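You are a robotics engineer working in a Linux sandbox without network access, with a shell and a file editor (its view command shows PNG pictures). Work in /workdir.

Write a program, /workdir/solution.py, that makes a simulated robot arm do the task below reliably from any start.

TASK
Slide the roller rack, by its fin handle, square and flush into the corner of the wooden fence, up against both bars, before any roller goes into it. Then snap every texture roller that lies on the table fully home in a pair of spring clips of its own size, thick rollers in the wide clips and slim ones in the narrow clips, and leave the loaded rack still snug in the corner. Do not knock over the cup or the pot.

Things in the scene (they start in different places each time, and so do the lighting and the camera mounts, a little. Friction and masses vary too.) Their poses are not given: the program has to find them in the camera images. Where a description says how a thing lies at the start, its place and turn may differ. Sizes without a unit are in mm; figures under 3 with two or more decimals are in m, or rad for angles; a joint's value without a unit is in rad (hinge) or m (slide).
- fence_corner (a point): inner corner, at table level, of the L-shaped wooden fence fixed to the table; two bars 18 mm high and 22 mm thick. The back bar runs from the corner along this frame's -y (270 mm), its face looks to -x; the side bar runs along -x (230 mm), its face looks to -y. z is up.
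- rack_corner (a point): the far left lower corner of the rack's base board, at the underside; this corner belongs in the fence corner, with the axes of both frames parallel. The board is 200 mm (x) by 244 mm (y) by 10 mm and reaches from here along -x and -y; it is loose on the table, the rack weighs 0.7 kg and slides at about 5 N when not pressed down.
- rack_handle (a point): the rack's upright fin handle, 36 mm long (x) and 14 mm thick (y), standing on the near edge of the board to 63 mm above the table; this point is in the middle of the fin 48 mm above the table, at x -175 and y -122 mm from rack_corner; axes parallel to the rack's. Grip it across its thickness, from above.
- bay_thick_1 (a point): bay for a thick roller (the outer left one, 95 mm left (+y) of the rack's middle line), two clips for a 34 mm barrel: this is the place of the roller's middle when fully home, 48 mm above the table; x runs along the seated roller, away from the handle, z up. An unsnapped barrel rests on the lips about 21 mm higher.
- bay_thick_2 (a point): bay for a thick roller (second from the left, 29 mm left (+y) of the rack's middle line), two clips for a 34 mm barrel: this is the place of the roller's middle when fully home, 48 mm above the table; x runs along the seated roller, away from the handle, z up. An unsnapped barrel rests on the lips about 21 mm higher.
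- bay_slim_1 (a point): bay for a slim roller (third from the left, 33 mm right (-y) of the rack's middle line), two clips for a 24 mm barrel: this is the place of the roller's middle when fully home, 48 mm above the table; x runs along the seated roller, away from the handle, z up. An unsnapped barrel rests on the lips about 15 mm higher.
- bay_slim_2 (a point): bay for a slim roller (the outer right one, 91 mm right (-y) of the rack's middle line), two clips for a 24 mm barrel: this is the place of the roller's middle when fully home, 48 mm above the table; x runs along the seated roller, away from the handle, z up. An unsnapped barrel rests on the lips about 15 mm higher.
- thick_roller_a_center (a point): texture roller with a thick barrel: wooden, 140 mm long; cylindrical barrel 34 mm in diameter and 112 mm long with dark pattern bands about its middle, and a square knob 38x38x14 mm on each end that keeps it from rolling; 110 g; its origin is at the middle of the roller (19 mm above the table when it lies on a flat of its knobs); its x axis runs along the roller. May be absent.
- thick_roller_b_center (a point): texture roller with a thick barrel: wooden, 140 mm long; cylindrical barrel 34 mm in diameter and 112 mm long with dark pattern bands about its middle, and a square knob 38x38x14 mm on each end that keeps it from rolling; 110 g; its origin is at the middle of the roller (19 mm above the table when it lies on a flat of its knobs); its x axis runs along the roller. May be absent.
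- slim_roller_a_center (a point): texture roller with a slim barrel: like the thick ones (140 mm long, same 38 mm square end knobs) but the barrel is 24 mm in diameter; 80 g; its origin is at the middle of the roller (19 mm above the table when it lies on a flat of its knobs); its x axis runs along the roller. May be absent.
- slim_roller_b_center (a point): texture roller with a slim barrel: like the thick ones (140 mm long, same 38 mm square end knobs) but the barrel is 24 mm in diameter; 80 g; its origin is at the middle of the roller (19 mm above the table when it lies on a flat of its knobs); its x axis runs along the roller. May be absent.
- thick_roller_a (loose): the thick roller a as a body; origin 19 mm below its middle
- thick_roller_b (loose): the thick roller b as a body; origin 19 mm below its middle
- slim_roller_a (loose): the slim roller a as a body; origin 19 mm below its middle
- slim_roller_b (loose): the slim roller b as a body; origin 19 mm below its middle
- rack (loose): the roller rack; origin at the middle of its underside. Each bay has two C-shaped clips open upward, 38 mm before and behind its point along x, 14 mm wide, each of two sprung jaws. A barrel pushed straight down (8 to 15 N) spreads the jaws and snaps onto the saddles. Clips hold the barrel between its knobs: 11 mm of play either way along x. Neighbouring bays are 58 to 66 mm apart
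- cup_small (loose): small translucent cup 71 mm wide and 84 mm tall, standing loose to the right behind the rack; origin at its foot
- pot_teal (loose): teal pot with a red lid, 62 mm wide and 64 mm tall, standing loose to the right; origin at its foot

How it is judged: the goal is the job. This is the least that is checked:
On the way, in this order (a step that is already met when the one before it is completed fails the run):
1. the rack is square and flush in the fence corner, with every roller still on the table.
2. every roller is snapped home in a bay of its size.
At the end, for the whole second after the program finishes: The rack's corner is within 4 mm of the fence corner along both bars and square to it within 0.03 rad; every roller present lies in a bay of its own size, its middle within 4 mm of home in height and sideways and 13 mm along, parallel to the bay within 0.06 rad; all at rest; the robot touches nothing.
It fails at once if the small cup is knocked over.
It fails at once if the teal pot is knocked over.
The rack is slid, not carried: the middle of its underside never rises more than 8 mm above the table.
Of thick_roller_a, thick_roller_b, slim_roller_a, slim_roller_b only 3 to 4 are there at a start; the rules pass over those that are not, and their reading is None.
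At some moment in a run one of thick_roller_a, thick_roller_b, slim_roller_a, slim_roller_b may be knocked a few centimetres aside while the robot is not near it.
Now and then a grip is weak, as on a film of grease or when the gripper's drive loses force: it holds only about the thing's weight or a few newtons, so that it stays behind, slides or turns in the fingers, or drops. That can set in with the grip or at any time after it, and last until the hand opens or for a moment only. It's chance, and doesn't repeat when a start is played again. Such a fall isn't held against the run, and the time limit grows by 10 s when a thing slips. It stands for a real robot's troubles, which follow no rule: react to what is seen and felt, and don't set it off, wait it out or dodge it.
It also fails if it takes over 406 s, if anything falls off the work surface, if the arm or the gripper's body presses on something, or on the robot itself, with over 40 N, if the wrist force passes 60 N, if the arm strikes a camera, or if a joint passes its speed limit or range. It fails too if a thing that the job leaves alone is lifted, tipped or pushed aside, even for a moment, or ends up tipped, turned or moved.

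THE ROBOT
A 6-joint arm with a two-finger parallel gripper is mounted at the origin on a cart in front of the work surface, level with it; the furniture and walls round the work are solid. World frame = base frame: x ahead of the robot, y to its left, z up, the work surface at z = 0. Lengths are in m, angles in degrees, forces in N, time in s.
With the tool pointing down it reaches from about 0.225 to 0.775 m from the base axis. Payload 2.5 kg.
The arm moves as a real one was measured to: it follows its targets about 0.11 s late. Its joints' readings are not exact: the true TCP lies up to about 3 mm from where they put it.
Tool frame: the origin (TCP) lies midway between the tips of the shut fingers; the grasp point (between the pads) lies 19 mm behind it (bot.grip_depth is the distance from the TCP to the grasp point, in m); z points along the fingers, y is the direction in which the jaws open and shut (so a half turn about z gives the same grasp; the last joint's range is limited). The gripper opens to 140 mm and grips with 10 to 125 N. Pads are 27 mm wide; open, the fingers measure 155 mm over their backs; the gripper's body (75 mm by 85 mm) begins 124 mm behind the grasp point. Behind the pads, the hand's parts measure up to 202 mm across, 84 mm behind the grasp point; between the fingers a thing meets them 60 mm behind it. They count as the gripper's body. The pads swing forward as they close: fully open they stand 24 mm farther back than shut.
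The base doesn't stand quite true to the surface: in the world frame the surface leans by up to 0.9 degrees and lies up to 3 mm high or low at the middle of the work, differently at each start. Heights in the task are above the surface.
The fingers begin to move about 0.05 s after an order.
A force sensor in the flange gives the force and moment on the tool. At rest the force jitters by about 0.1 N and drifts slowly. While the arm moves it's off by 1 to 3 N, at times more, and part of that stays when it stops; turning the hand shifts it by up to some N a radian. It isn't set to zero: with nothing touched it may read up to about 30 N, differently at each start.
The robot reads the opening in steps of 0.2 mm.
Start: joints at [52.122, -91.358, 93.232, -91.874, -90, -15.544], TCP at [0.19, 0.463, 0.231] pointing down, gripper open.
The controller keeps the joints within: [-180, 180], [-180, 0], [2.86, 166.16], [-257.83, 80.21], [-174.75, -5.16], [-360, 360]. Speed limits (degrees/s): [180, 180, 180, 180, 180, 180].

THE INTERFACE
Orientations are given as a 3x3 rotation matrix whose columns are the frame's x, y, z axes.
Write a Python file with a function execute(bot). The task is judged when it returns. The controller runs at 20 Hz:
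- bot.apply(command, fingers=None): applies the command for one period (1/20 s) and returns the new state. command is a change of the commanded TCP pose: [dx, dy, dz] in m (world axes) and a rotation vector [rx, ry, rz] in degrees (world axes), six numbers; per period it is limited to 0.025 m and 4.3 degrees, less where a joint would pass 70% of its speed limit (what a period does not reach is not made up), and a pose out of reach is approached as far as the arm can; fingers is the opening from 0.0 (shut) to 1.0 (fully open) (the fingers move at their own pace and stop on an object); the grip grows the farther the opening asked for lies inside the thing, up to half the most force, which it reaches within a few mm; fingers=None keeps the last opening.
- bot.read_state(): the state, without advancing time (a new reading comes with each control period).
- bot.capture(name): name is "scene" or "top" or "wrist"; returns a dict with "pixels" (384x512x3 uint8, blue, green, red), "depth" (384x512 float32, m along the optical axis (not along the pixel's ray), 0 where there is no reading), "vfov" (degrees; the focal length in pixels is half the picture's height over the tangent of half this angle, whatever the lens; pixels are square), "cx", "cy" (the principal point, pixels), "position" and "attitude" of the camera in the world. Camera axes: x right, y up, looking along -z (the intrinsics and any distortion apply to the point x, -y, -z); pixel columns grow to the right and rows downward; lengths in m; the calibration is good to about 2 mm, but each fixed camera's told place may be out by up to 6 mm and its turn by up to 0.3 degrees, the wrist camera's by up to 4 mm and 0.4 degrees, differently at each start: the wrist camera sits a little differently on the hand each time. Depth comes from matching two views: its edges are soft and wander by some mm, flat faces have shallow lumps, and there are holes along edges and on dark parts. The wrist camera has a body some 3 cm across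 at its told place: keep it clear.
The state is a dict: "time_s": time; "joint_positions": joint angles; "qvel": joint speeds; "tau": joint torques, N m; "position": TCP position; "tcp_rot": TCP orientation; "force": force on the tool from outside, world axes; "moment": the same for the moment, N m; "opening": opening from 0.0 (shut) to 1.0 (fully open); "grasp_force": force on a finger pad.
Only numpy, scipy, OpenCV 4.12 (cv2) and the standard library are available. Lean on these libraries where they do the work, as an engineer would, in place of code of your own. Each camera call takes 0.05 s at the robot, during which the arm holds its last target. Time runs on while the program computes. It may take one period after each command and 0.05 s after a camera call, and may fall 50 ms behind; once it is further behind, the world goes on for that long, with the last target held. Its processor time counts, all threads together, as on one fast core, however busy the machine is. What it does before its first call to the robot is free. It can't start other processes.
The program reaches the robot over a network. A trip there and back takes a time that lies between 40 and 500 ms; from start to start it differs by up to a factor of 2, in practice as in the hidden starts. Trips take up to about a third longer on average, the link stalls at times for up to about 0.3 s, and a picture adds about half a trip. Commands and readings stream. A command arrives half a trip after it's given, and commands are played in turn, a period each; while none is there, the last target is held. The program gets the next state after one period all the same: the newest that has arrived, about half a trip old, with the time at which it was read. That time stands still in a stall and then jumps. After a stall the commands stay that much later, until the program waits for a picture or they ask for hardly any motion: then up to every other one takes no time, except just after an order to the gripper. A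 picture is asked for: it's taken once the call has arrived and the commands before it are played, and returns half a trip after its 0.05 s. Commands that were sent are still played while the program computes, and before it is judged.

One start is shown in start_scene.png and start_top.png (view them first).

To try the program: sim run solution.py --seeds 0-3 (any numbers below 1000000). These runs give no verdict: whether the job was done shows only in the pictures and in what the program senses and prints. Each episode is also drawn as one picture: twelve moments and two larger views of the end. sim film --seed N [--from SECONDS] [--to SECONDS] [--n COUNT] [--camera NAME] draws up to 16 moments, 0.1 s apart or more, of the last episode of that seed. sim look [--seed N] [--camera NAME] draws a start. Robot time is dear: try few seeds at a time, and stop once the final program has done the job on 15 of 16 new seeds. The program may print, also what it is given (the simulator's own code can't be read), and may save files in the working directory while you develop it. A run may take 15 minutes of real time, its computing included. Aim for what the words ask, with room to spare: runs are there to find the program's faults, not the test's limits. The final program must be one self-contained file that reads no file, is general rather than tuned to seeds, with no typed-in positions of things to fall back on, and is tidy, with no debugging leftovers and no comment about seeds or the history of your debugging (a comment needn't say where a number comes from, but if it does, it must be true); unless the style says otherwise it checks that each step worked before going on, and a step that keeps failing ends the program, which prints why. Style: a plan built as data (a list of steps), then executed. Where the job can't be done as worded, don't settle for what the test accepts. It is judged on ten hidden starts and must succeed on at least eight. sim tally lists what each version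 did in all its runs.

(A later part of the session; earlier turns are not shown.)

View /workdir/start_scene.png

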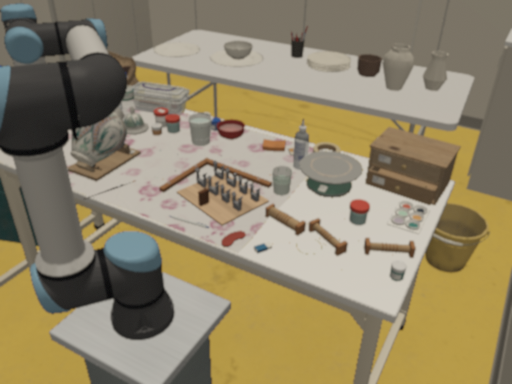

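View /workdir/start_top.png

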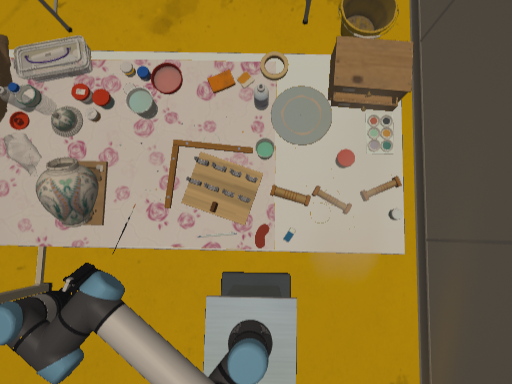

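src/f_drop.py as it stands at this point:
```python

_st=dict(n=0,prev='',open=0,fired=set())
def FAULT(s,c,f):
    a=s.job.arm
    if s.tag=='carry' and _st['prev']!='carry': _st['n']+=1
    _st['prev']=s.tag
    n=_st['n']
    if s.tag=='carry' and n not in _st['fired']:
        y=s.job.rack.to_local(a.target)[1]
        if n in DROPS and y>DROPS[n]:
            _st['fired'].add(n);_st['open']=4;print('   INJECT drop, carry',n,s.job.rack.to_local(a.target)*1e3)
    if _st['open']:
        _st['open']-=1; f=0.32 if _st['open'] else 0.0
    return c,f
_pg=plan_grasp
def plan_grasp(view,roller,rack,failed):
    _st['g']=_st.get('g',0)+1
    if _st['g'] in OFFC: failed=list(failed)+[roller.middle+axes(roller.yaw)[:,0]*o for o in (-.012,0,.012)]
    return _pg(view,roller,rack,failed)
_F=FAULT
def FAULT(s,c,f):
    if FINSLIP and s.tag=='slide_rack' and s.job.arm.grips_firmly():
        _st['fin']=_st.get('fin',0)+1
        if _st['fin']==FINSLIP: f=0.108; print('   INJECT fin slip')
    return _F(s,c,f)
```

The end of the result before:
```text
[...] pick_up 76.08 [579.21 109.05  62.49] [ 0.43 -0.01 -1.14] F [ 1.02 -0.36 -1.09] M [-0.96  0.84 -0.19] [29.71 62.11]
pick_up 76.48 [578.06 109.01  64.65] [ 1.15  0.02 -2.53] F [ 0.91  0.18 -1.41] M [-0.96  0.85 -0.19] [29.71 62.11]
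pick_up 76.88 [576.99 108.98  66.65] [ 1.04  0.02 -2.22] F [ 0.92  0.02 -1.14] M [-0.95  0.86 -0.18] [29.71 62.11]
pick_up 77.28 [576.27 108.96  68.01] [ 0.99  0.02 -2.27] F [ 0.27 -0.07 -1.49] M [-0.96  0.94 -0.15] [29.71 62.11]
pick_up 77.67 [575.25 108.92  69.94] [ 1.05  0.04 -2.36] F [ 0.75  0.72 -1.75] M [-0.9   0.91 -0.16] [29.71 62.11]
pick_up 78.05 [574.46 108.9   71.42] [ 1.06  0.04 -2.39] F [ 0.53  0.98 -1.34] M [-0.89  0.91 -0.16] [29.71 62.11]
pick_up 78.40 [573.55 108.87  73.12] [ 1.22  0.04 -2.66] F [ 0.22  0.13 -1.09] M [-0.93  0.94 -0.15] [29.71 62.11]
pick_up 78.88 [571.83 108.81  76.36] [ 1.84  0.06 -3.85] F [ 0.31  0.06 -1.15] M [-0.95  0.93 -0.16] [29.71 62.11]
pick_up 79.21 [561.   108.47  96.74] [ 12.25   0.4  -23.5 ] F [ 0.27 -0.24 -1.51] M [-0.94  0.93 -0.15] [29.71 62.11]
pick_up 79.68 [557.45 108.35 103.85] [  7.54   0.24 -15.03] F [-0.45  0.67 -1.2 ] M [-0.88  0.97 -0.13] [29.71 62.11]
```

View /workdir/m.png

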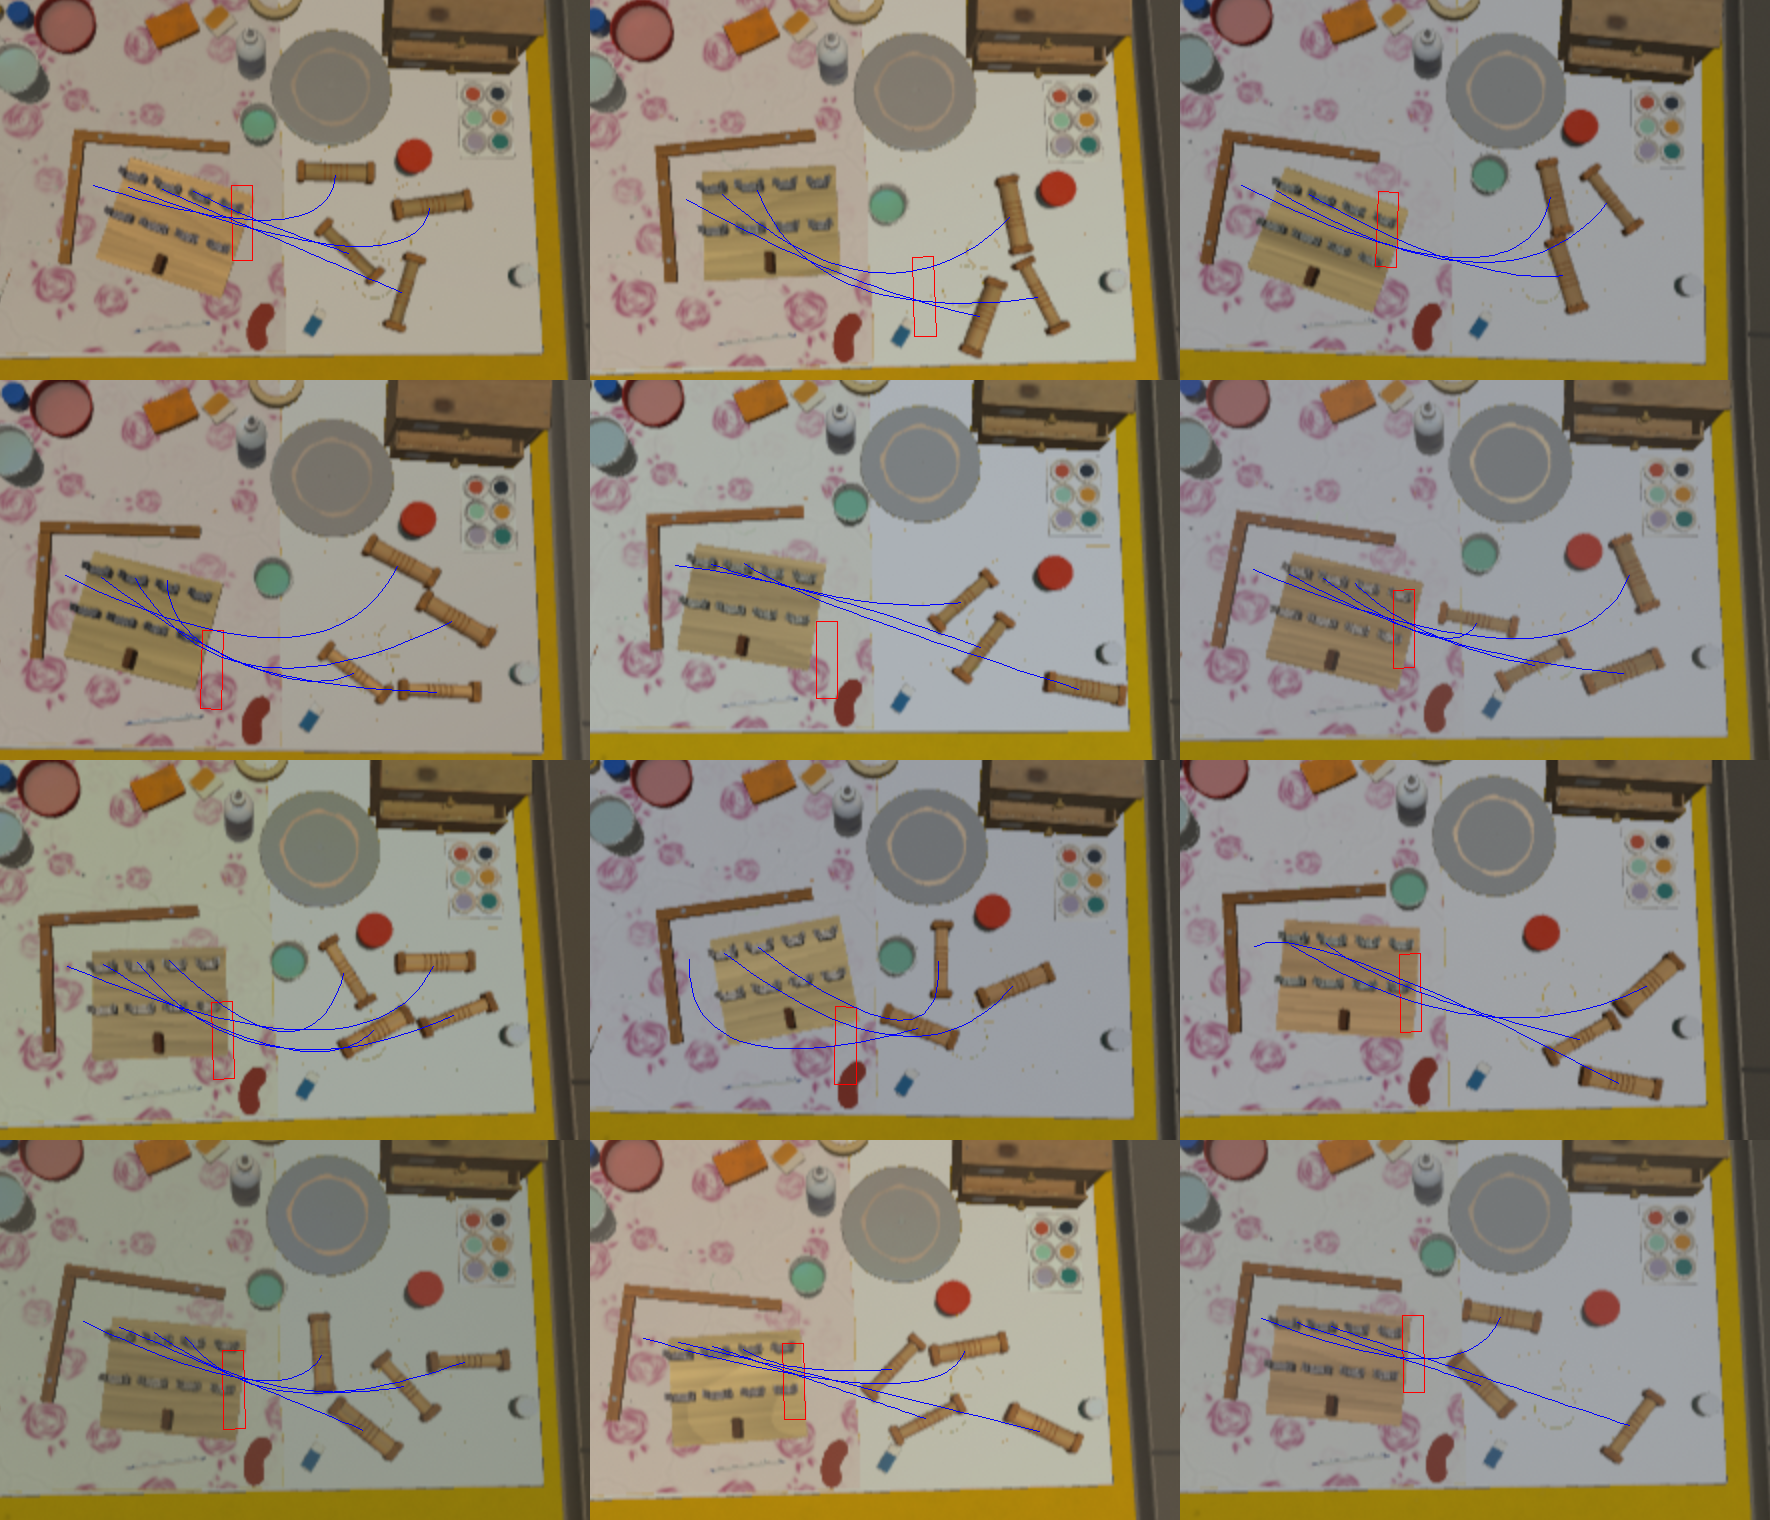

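```bash
cd /workdir; sed -i 's/for o in (-.012,0,.012)\]/for o in np.linspace(-.042,.042,15)]/' src/f_drop.py; (cat dev.py src/f_drop.py; echo "DROPS={1:-0.16};OFFC=[4,5];FINSLIP=0") > drop.py; time sim run drop.py --seeds 15,9
```

```bash
cd /workdir; cat src/d_job.py; awk 'length>100{print FILENAME": "FNR}' solution.py
```

```text
seed 15: stopped at 129.97 s: the force at the wrist passed 60 N (129.97 s, 2.17 s of it while the program computed)
  peaks (forces smoothed over 0.04 s; joint_speed as a share of its limit): {'wrist_N': 61.09, 'joint_speed': 0.54}
  printed:
       0.8 survey [(0.017, 0.42, -0.35), (0.017, 0.6, -0.38), (0.012, 0.51, -0.1), (0.012, 0.44, -0.2)]
      17.4 cal shift [0.3 2.8 0.5] turn [-3.6  6.8  0. ] scale 1.0013 err 0.01
      19.3 rack [-37.1 -89.8] -76.9 mrad  loose 4
      29.6  bar [-3.4  2.3] F [ -2.1 -17.5   9.7] Mz -0.25
      31.7  bar [0.1 1.9] F [-18.9  -6.9  20.5] Mz -0.10
      32.4  bar [-0.1  2.3] F [-10.4 -17.3  17.2] Mz -0.07
      35.6 rack [-0.3  0.7] -0.7 mrad  loose 4
      39.2 grasp 0.017 [ 424.9 -353.2   18.2] -1.21 0.001 [ 0.  14.  54.  52.8]
      45.0  held [ 1.1 -0.2 13.8] -0.001 w 30.7
       INJECT drop, carry 1 [-106.1 -154.1]
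      50.4 rack [-0.1  0.7] -0.5 mrad  loose 4
    load roller 1, try 1: the roller slipped out of the fingers
      52.2 grasp 0.017 [561.8 178.   71.1] -0.16 0.070 [30.  14.  54.   8.6]
      80.1 grasp 0.017 [517.2  24.9  18.5] -0.11 0.002 [ 0.  14.  54.  20.3]
      85.9  held [ 2.1 -0.4 13.9] -0.000 w 30.7
      88.3  held [ 2.3 -0.3 13.8] -0.000 w 30.7
      96.7  pushed bay_thick_1 dz -0.1 lat 0.0 Fmax [ 0.4  2.5 18.9] Fmin [-4.4 -1.1 -1. ] in 7.7s
      99.8 rack [-0.1  0.7] -0.6 mrad thick_1[-0.3 -0.5  3.7] loose 3
     103.5 grasp 0.017 [ 596.3 -383.    18.1] 0.35 -0.003 [68.  14.  46.   9.2]
     119.0 grasp 0.017 [ 476.7 -368.    18.1] 0.30 0.001 [68.  14.  58.  16.8]
seed 9: ran (150.89 s, 2.17 s of it while the program computed)
  peaks (forces smoothed over 0.04 s; joint_speed as a share of its limit): {'wrist_N': 34.61, 'joint_speed': 0.57}
  printed:
       0.7 survey [(0.017, 0.47, -0.15), (0.017, 0.55, -0.32), (0.012, 0.6, -0.19)]
      17.1 cal shift [ 2.2 -1.9  0.8] turn [ 0.4 -3.5  0. ] scale 1.0111 err 0.04
      19.2 rack [-47.7 -68.4] 48.7 mrad  loose 3
      29.4  bar [-3.6  2.2] F [ -0.1 -16.5   2.8] Mz 0.12
      31.3  bar [-0.   1.8] F [-18.7  -3.8  19.8] Mz 0.09
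      34.7 rack [0. 1.] 0.7 mrad  loose 3
    slide the rack into the corner, try 1: the rack is caught on something
      37.4 grasp 0.017 [ 466.9 -141.5   18.3] 1.26 -0.003 [36.  14.  54.  10.2]
      55.1 grasp 0.017 [426.6 -30.2  18.7] 1.25 -0.003 [ 0.  9. 54. 22.]
      60.9  held [ 0.2 -0.   8.4] -0.002 w 30.2
      63.7  held [ 0.6 -0.1  8.1] 0.000 w 30.2
      71.5  pushed bay_thick_1 dz -0.6 lat -0.0 Fmax [ 1.6  1.2 19.2] Fmin [-5.  -0.7 -1.6] in 7.2s
      74.7 rack [0.1 1. ] 1.3 mrad thick_1[-0.6 -0.7  2.5] loose 2
      77.8 grasp 0.017 [ 545.8 -325.2   18. ] -1.17 0.001 [ 0.  14.  54.  64.9]
      83.6  held [ 0.  -0.2 13.6] -0.000 w 30.7
      87.3  held [ 0.1 -0.1 13.5] 0.001 w 30.7
      95.2  pushed bay_thick_2 dz -0.9 lat -0.0 Fmax [ 1.1  0.8 18.7] Fmin [-4.2 -1.2 -0.8] in 7.4s
      98.3 rack [0.2 0.9] 0.3 mrad thick_1[-0.7 -0.8  1.3] thick_2[-0.6 -0.7  1.2] loose 1
     102.9 grasp 0.012 [ 560.  -158.7   18.2] 0.03 -0.001 None
    load roller 3, try 1: there is no room for the fingers beside a roller
     104.1 grasp 0.012 [ 558.1 -158.6   18.2] 0.02 0.000 None
    load roller 3, try 2: there is no room for the fingers beside a roller
     105.4 grasp 0.012 [ 558.1 -158.6   18.1] 0.01 0.002 [-42.   14.   44.    7.2]
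     123.5 grasp 0.012 [ 445.  -209.9   18.2] 0.02 -0.004 [ 0. 14. 44. 38.]
     129.3  held [ 1.3 -0.1 13.7] -0.003 w 20.6
     132.3  held [ 1.2 -0.1 13.7] -0.002 w 20.6
     139.6  pushed bay_slim_1 dz -0.8 lat 0.0 Fmax [ 0.9  0.9 18.8] Fmin [-4.4 -1.  -0.7] in 6.8s
     142.8 rack [0.1 1.2] 1.2 mrad thick_1[-0.8 -0.6 -1. ] thick_2[-0.4 -0.7  9.2] slim_1[-0.6 -0.6  4.6] loose 0
     146.0 search 0
     149.2 rack [0.1 1. ] 0.6 mrad thick_1[-0.5 -0.7 -0.8] thick_2[-0.4 -0.7  4.9] slim_1[-0.9 -0.5  4.3] loose 0
    Done: 3 rollers are home and the rack is snug in the corner.
     149.2 log 3821626 wall: captures 48s/24 applies 377s/2699
seed 9 drawn, picture: /workdir/pics/film_37_9.png
seed 15 drawn, picture: /workdir/pics/film_37_15.png
2 run

real	7m33.886s
user	0m0.069s
sys	0m0.019s
```

```text
# ---------------------------------------------------------------- the job

class Job:
    """What is known about the scene, and the actions and checks of the plan."""

    def __init__(self, bot):
        self.arm = Arm(bot)
        self.parking = self.arm.target
        self.fence = self.rack = self.floor_plan = None
        self.rack_plane = np.zeros(3)   # the table under the rack, as the wrist camera sees it
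        self.loose = []                 # where rollers outside the bays were last seen
        self.in_bay = {}                # bay -> the roller in it or on its lips
        self.failed_grasps = []         # places on rollers where the fingers met something else
        self.presses = dict.fromkeys(BAYS, 0)
        self.roller_count = 3
        self.table_searched = self.rack_seen = False
        self.calibration_error = self.touch_error = np.inf

    # ---- looking

    def hover(self, xy, height, yaw):
        """Bring the open hand over a place, keeping above the things on the table."""
        radius = np.linalg.norm(xy)
        goal = np.r_[xy * np.clip(radius, *REACH) / radius, height]
        self.arm.rise(min(height, HOVER_HEIGHT))
        start = self.arm.target
        arc = 0.25 * np.linalg.norm(goal[:2] - start[:2]) * UP
        self.arm.move(goal, yaw, via=(start + goal) / 2 + arc, opening=FULL_OPENING)

    def survey(self):
        """Find the fence, the rack and the rollers roughly, before the arm hides them."""
        view = self.arm.look("top")
        self.fence = locate(view, "fence", fence_template)
        self.rack = locate(view, "rack", rack_template)
        self.list_loose(view)
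        self.roller_count = int(np.clip(len(self.loose), 3, 4))

    def list_loose(self, view):
        rollers = find_rollers(view, raised_wood(view, self.fence, self.rack), WORK_AREA, 0.004)
        self.floor_plan = FloorPlan(view, self.rack, rollers)
        self.loose = sorted((r for r in rollers if self.bay_under(r, 0.02) not in self.in_bay),
                            key=lambda r: (-r.radius, -r.middle[1]))

    def search_table(self):
        self.hover(self.parking[:2], self.parking[2], self.arm.yaw)
        self.list_loose(self.arm.look("top"))
        self.table_searched = not self.loose

    def calibrate_camera(self):
        """See the rack with the hand turned both ways: the camera's errors turn with the hand."""
        arm, spot, shots = self.arm, self.rack.to_table(RACK_MIDDLE), []
        for yaw in (self.rack.yaw + np.pi, self.rack.yaw):
            self.hover(spot, LOOK_HEIGHT, yaw)
            shots.append((arm.shoot(), arm.target, arm.rotation))
        tool = arm.rotation
        turned, straight = (arm.view(*shot) for shot in shots)
        slope = (straight.plane - turned.plane) / 2
        arm.camera_turn = (Rotation.from_rotvec(tool.T @ [-slope[1], slope[0], 0.0]).as_matrix()
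                           @ arm.camera_turn)
        arm.depth_scale *= 1 + np.mean([measure_rack(v)[1] for v in (turned, straight)])
        for _ in range(2):
            views = [arm.view(*shot) for shot in shots]
            racks = [measure_rack(view)[0] for view in views]
            error = (racks[0].to_table(RACK_MIDDLE) - racks[1].to_table(RACK_MIDDLE)) / 2
            arm.camera_shift += tool.T @ np.r_[error, 0.0]
        self.calibration_error = np.linalg.norm(error) + 0.05 * abs(racks[0].yaw - racks[1].yaw)
        self.rack = racks[1]
        arm.set_table((views[0].plane + views[1].plane) / 2)

    def touch_board(self):
        """Touch the board with the fingertips to learn how far the camera's heights are out."""
        arm = self.arm
        spot = self.rack.to_table((-0.160, -0.185))
        arm.move(np.r_[spot, 0.075], self.rack.yaw, opening=0.0)
        arm.move(np.r_[spot, BOARD_HEIGHT + 0.012], speed=0.12)
        arm.settle()
        arm.tare()
        touched = arm.creep(-UP, 0.024, enough=6.0, lead=0.0013)
        error = arm.position[2] - BOARD_HEIGHT
        arm.rise(HOVER_HEIGHT)
        if not touched:
            raise StepFailed("the fingertips did not meet the board")
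        arm.camera_shift += arm.rotation.T @ (error * UP)
        arm.set_table(error * UP)
        self.touch_error = abs(error)

    def look_at_rack(self):
        """Measure the rack from above the corner and sort out the rollers seen on it."""
        self.hover(self.fence.to_table((-0.090, -0.130)), LOOK_HEIGHT, self.fence.yaw)
        view = self.arm.look()
        self.rack_plane = view.plane
        try:
            self.rack, self.rack_seen = measure_rack(view)[0], True
        except StepFailed:      # a fallen roller may hide its edges
            self.rack_seen = False
        mask = raised_wood(view, self.fence, self.rack)
        for bay in list(self.in_bay):
            pose = Pose(self.rack.to_table(bay.xy), self.rack.yaw)
            self.in_bay[bay] = fit_roller(view, mask, pose, bay.radius)
            if self.in_bay[bay] is None or self.bay_under(self.in_bay[bay], 0.006) != bay:
                del self.in_bay[bay]
        for roller in find_rollers(view, mask, around(self.rack.to_table(RACK_MIDDLE), 0.2), 0.002):
            bay = self.bay_under(roller, 0.006)
            if bay in self.in_bay or not self.near_rack(roller.middle):
                continue
            self.forget(roller, within=0.20)
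            if bay and bay.radius == roller.radius and self.presses[bay] < 2:
                self.in_bay[bay] = roller.facing(self.rack.yaw)
            else:
                self.loose.insert(0, roller)

    def measure_corner(self):
        self.hover(self.fence.to_table((-0.090, -0.130)), LOOK_HEIGHT, self.fence.yaw)
        view = self.arm.look()
        self.fence = measure_fence(view, self.fence)
        self.rack = measure_rack(view)[0]
        self.rack_plane = view.plane

    def forget(self, roller, within):
        """Strike this roller's last known place from the list of loose ones."""
        distances = [np.linalg.norm((r.middle - roller.middle)[:2]) for r in self.loose]
        if distances and min(distances) < within:
            del self.loose[np.argmin(distances)]

    # ---- the rack and its bays

    def on_rack(self, xy, height, frame=None):
        xy = (frame or self.rack).to_table(xy)
        return np.r_[xy, xy @ self.rack_plane[:2] + self.rack_plane[2] + height]

    def near_rack(self, point):
        return bool(inside(self.rack.to_local(point), grow(BOARD, 0.05)))

    def bay_under(self, roller, tolerance):
        """The bay that this roller lies in or on, if any."""
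        for bay in BAYS:
            along, across, up = (roller.middle - self.on_rack(bay.xy, HOME_HEIGHT)) @ axes(self.rack.yaw)
            askew = 0.04 * abs(wrap(roller.yaw - self.rack.yaw, np.pi))
            if (abs(along) < 0.011 + tolerance and max(abs(across), askew) < tolerance
                    and -0.004 - tolerance < up < bay.lip_rise + tolerance):
                return bay
        return None

    def is_home(self, bay):
        roller = self.in_bay[bay]
        error = roller.middle[2] - self.on_rack(bay.xy, HOME_HEIGHT)[2]
        return abs(error) < 0.0025 and abs(roller.pitch) < 0.04

    def seated(self):
        return sum(self.is_home(bay) for bay in self.in_bay)

    def rack_is_snug(self):
        return (self.rack_seen and np.abs(self.fence.to_local(self.rack.xy)).max() < 0.0018
                and abs(self.rack.yaw - self.fence.yaw) < 0.010)

    def slide_rack(self):
        """Square the rack up just short of the corner, then push it against each bar by feel."""
        arm, fence, gap = self.arm, self.fence, 0.004
        height = FIN_GRIP_HEIGHT - arm.bot.grip_depth
        arm.move(self.on_rack(FIN_GRIP, CARRY_HEIGHT), self.rack.yaw, opening=0.040)
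        arm.move(self.on_rack(FIN_GRIP, height), speed=0.12)
        arm.settle()
        arm.tare()

        def watch():
            if not arm.grips_firmly() or abs(arm.opening + SQUEEZE - FIN_THICKNESS) > 0.004:
                raise StepFailed("the fin is not held firmly")
            if np.linalg.norm(arm.force) > 35:
                raise StepFailed("the rack is caught on something")

        try:
            arm.grip()
            watch()
            arm.ease(-UP)
            behind = min(fence.to_local(self.rack.to_table(RACK_MIDDLE))[0] - RACK_MIDDLE[0], -gap)
            for short in ((behind, -gap), (-gap, -gap)):
                arm.move(self.on_rack(np.add(FIN_GRIP, short), height, fence), fence.yaw,
                         speed=0.04, watch=watch)
            arm.settle()
            ahead, left = axes(fence.yaw).T[:2]
            for direction, distance, lead in ((left, 0.012, 0.0025), (ahead, 0.012, 0.0016),
                                              (left, 0.006, 0.0025)):
                if arm.creep(direction, distance, enough=16.0, lead=lead, watch=watch):
                    arm.ease(direction)
        finally:
            arm.release(0.034)
            self.look_at_rack()

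    # ---- the rollers

    def load_roller(self):
        """Get one more roller home: one that rests on a bay's lips, or else a loose one."""
        perched = [bay for bay in self.in_bay if not self.is_home(bay)]
        if perched:
            self.press_home(perched[0])
            return
        if not self.loose:
            self.search_table()
        if not self.loose:
            self.look_at_rack()
            return
        view, roller = self.approach()
        grasp = plan_grasp(view, roller, self.rack, self.failed_grasps)
        if grasp is None:
            self.loose.append(roller)
            raise StepFailed("there is no room for the fingers beside a roller")
        radius = self.pick_up(roller, grasp)
        if abs(grasp.offset) > MAX_GRIP_OFFSET:
            self.lay_down(radius, np.array([-grasp.offset, 0.0, grasp.depth]), 0.0)
        else:
            self.deliver(radius)

    def approach(self):
        """Hover over the next loose roller until it is seen straight below the hand."""
        expected = self.loose[0]
        for _ in range(4):
            expected = expected.facing(self.fence.yaw)
            height = max(HOVER_HEIGHT, expected.middle[2] + 0.100)
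            self.hover(expected.middle[:2], height, expected.yaw)
            view = self.arm.look()
            rollers = find_rollers(view, raised_wood(view, self.fence, self.rack),
                                   around(expected.middle, 0.19), 0.002)
            rollers = [r for r in rollers if self.bay_under(r, 0.012) not in self.in_bay]
            if not rollers:
                break
            distances = [np.linalg.norm((r.middle - expected.middle)[:2]) for r in rollers]
            roller = rollers[np.argmin(distances)].facing(expected.yaw)
            if min(distances) < 0.020 and abs(roller.yaw - expected.yaw) < 0.2:
                self.forget(roller, within=0.25)
                return view, roller
            expected = roller
        self.loose.clear()
        raise StepFailed("a roller is no longer where it was seen")

    def pick_up(self, roller, grasp):
        """Grip and lift the roller; returns half its width between the fingers, as they find it.

        The hand goes in by feel where room is short, and comes out by feel near the rack."""
        arm = self.arm
        pitch = roller.pitch if abs(roller.pitch) > 0.04 else 0.0
        along, _, up = axes(roller.yaw, pitch).T
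        spot = roller.middle + grasp.offset * along
        tcp = spot - grasp.depth * up
        near_rack = self.near_rack(roller.middle)

        def back_out(reason, spot_is_bad):
            arm.release(grasp.opening)
            arm.move(tcp + 0.095 * up, speed=0.08)
            self.loose.insert(0, roller)
            if spot_is_bad:
                self.failed_grasps.append(spot)
            return StepFailed(reason)

        arm.move(tcp + 0.095 * up, roller.yaw, pitch, opening=grasp.opening)
        if near_rack or grasp.room < 0.004:
            arm.move(tcp + 0.040 * up, speed=0.10)
            arm.settle()
            arm.tare()
            if arm.creep(-up, 0.040, enough=6.0, lead=0.003) or not arm.settle():
                raise back_out("the fingers met something on their way to a roller", True)
        else:
            arm.move(tcp, speed=0.10)
            arm.settle()
        arm.tare()
        width = arm.grip()
        radius = min(grasp.half_widths, key=lambda r: abs(2 * r - width))
        if abs(2 * radius - width) > 0.004:
            raise back_out("the fingers have no firm grip on a roller", width > 0)
        if near_rack:
            if arm.creep(up, 0.016, enough=3.8, lead=0.003):
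                arm.move(tcp, speed=0.02)
                raise back_out("a roller is caught on something", True)
            arm.move(tcp + 0.050 * up, speed=0.08)
        arm.move(np.r_[arm.target[:2], max(CARRY_HEIGHT, tcp[2] + 0.06)], speed=0.12)
        if pitch:
            arm.move(arm.target, roller.yaw)
        return radius

    def check_hold(self, radius):
        if self.arm.opening + SQUEEZE < 2 * radius - 0.006:
            self.loose.insert(0, Roller(np.r_[self.arm.position[:2], HALF_KNOB], self.arm.yaw))
            raise StepFailed("the roller slipped out of the fingers")

    def see_held(self, radius):
        """The held roller's middle relative to the TCP (along, across, up) and its pitch."""
        arm = self.arm
        view = arm.look(holding=True)
        self.check_hold(radius)
        held = measure_held(view, arm.target, arm.yaw, radius)
        if held is None:
            self.lay_down(radius, np.zeros(3), np.pi / 2)
            raise StepFailed("the roller can't be seen in the fingers")
        middle = (held.middle - arm.target) @ axes(arm.yaw)
        if abs(middle[0]) > MAX_GRIP_OFFSET + 0.003 or middle[2] < 0.002 or abs(held.pitch) > 0.15:
            self.lay_down(radius, middle, held.pitch)
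            raise StepFailed("the roller sat badly in the fingers and was laid down")
        return middle, held.pitch

    def carry(self, radius, goal, yaw, pitch=0.0):
        start = self.arm.target
        bend = self.floor_plan.bend(start[:2], goal[:2], self.rack)
        via = np.r_[bend, max(start[2], goal[2])]
        self.arm.move(goal, yaw, pitch, speed=0.25, via=via, watch=lambda: self.check_hold(radius))

    def lay_down(self, radius, middle, pitch):
        """Put the held roller on a free spot, to be gripped anew."""
        arm = self.arm
        spot = self.floor_plan.free_spot(arm.target[:2], arm.yaw, self.rack, self.loose)
        lean = -pitch if abs(pitch) < 0.5 else 0.0
        middle = axes(arm.yaw, lean) @ middle
        self.carry(radius, np.r_[spot - middle[:2], arm.target[2]], arm.yaw, lean)
        arm.settle()
        arm.tare()
        clear = 0.032 + HALF_LENGTH * abs(np.sin(pitch + lean)) - min(middle[2], 0.014)
        if not arm.creep(-UP, arm.target[2] - clear, enough=6.0, lead=0.010):
            arm.creep(-UP, clear - 0.004, enough=6.0, lead=0.002)
        arm.ease(-UP)
        arm.release(2 * radius + 0.020)
        self.loose.insert(0, Roller(np.r_[spot, HALF_KNOB], arm.yaw))

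    def deliver(self, radius):
        """Carry the held roller to a free bay of its size and push it into the clips."""
        arm = self.arm
        middle, pitch = self.see_held(radius)
        bay = next((b for b in BAYS if b.radius == radius and b not in self.in_bay), None)
        if bay is None:
            self.lay_down(radius, middle, pitch)
            raise StepFailed("no bay of the roller's size is free")
        try:
            self.carry(radius, self.on_rack(bay.xy, CARRY_HEIGHT), self.rack.yaw)
            middle, pitch = self.see_held(radius)
            lean = -pitch if abs(pitch) > 0.03 else 0.0
            along, _, up = axes(0.0, lean) @ middle
            home = self.on_rack(np.subtract(bay.xy, (0.7 * along, 0.0)), HOME_HEIGHT - up)
            arm.move(np.r_[home[:2], arm.target[2]], self.rack.yaw, lean, speed=0.05)
            self.push_in(bay, home[2], lambda: self.check_hold(radius))
        except StepFailed:
            if self.near_rack(arm.position):
                self.look_at_rack()
            raise
        arm.release(2 * radius + 0.012)
        self.in_bay[bay] = Roller(self.on_rack(bay.xy, HOME_HEIGHT + bay.lip_rise), self.rack.yaw)
        self.look_at_rack()

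    def push_in(self, bay, home_z, watch=None):
        """Lower to the lips, push through them, and feel for the saddles."""
        arm = self.arm
        arm.tare()
        for above_home, enough, lead in ((bay.lip_rise + 0.001, 12.0, 0.010),
                                         (0.002, 26.0, 0.0030), (-0.005, 16.0, 0.0022)):
            stopped = arm.creep(-UP, arm.target[2] - home_z - above_home, enough, lead, watch)
        if stopped:
            arm.ease(-UP)

    def press_home(self, bay):
        """Press on the barrel with the shut fingertips, which needs no grip."""
        self.presses[bay] += 1
        crest = self.on_rack(bay.xy, HOME_HEIGHT + bay.radius)
        self.arm.move(np.r_[crest[:2], HOVER_HEIGHT], self.rack.yaw, opening=0.0)
        self.arm.settle()
        self.push_in(bay, crest[2])
        if self.presses[bay] == 2 and self.arm.position[2] > crest[2] + bay.lip_rise - 0.004:
            del self.in_bay[bay]
        self.look_at_rack()


# ---------------------------------------------------------------- the plan

Step = namedtuple("Step", "name action done tries")


def build_plan(job):
    def loaded(count):
        return lambda: job.seated() >= count or (job.table_searched
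                                                 and job.seated() >= job.roller_count)

    return [
        Step("survey the table", job.survey, lambda: bool(job.loose), 3),
        Step("calibrate the wrist camera", job.calibrate_camera,
             lambda: job.calibration_error < 0.001, 3),
        Step("touch the board", job.touch_board, lambda: job.touch_error < 0.011, 2),
        Step("measure the corner", job.measure_corner, lambda: job.rack_plane.any(), 3),
        Step("slide the rack into the corner", job.slide_rack, job.rack_is_snug, 5),
        *[Step(f"load roller {n}", job.load_roller, loaded(n), 8) for n in range(1, len(BAYS) + 1)],
        Step("leave the loaded rack snug", job.slide_rack, job.rack_is_snug, 4),
    ]


def run_plan(plan):
    """Repeat each step's action until its check holds; stop at a step that keeps failing."""
    for step in plan:
        reason, tries = "", 0
        while not step.done():
            if tries == step.tries:
                print(f"Stopped: could not {step.name} in {tries} tries: {reason}.")
                return False
            tries += 1
            try:
                step.action()
                reason = "its check does not hold"
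            except StepFailed as failure:
                reason = str(failure)
                print(f"{step.name}, try {tries}: {reason}")
    return True


def execute(bot):
    cv2.setNumThreads(1)
    job = Job(bot)
    if run_plan(build_plan(job)):
        print(f"Done: {job.seated()} rollers are home and the rack is snug in the corner.")
    job.arm.rise(HOVER_HEIGHT)
    job.arm.settle()
solution.py: 255
solution.py: 814
```

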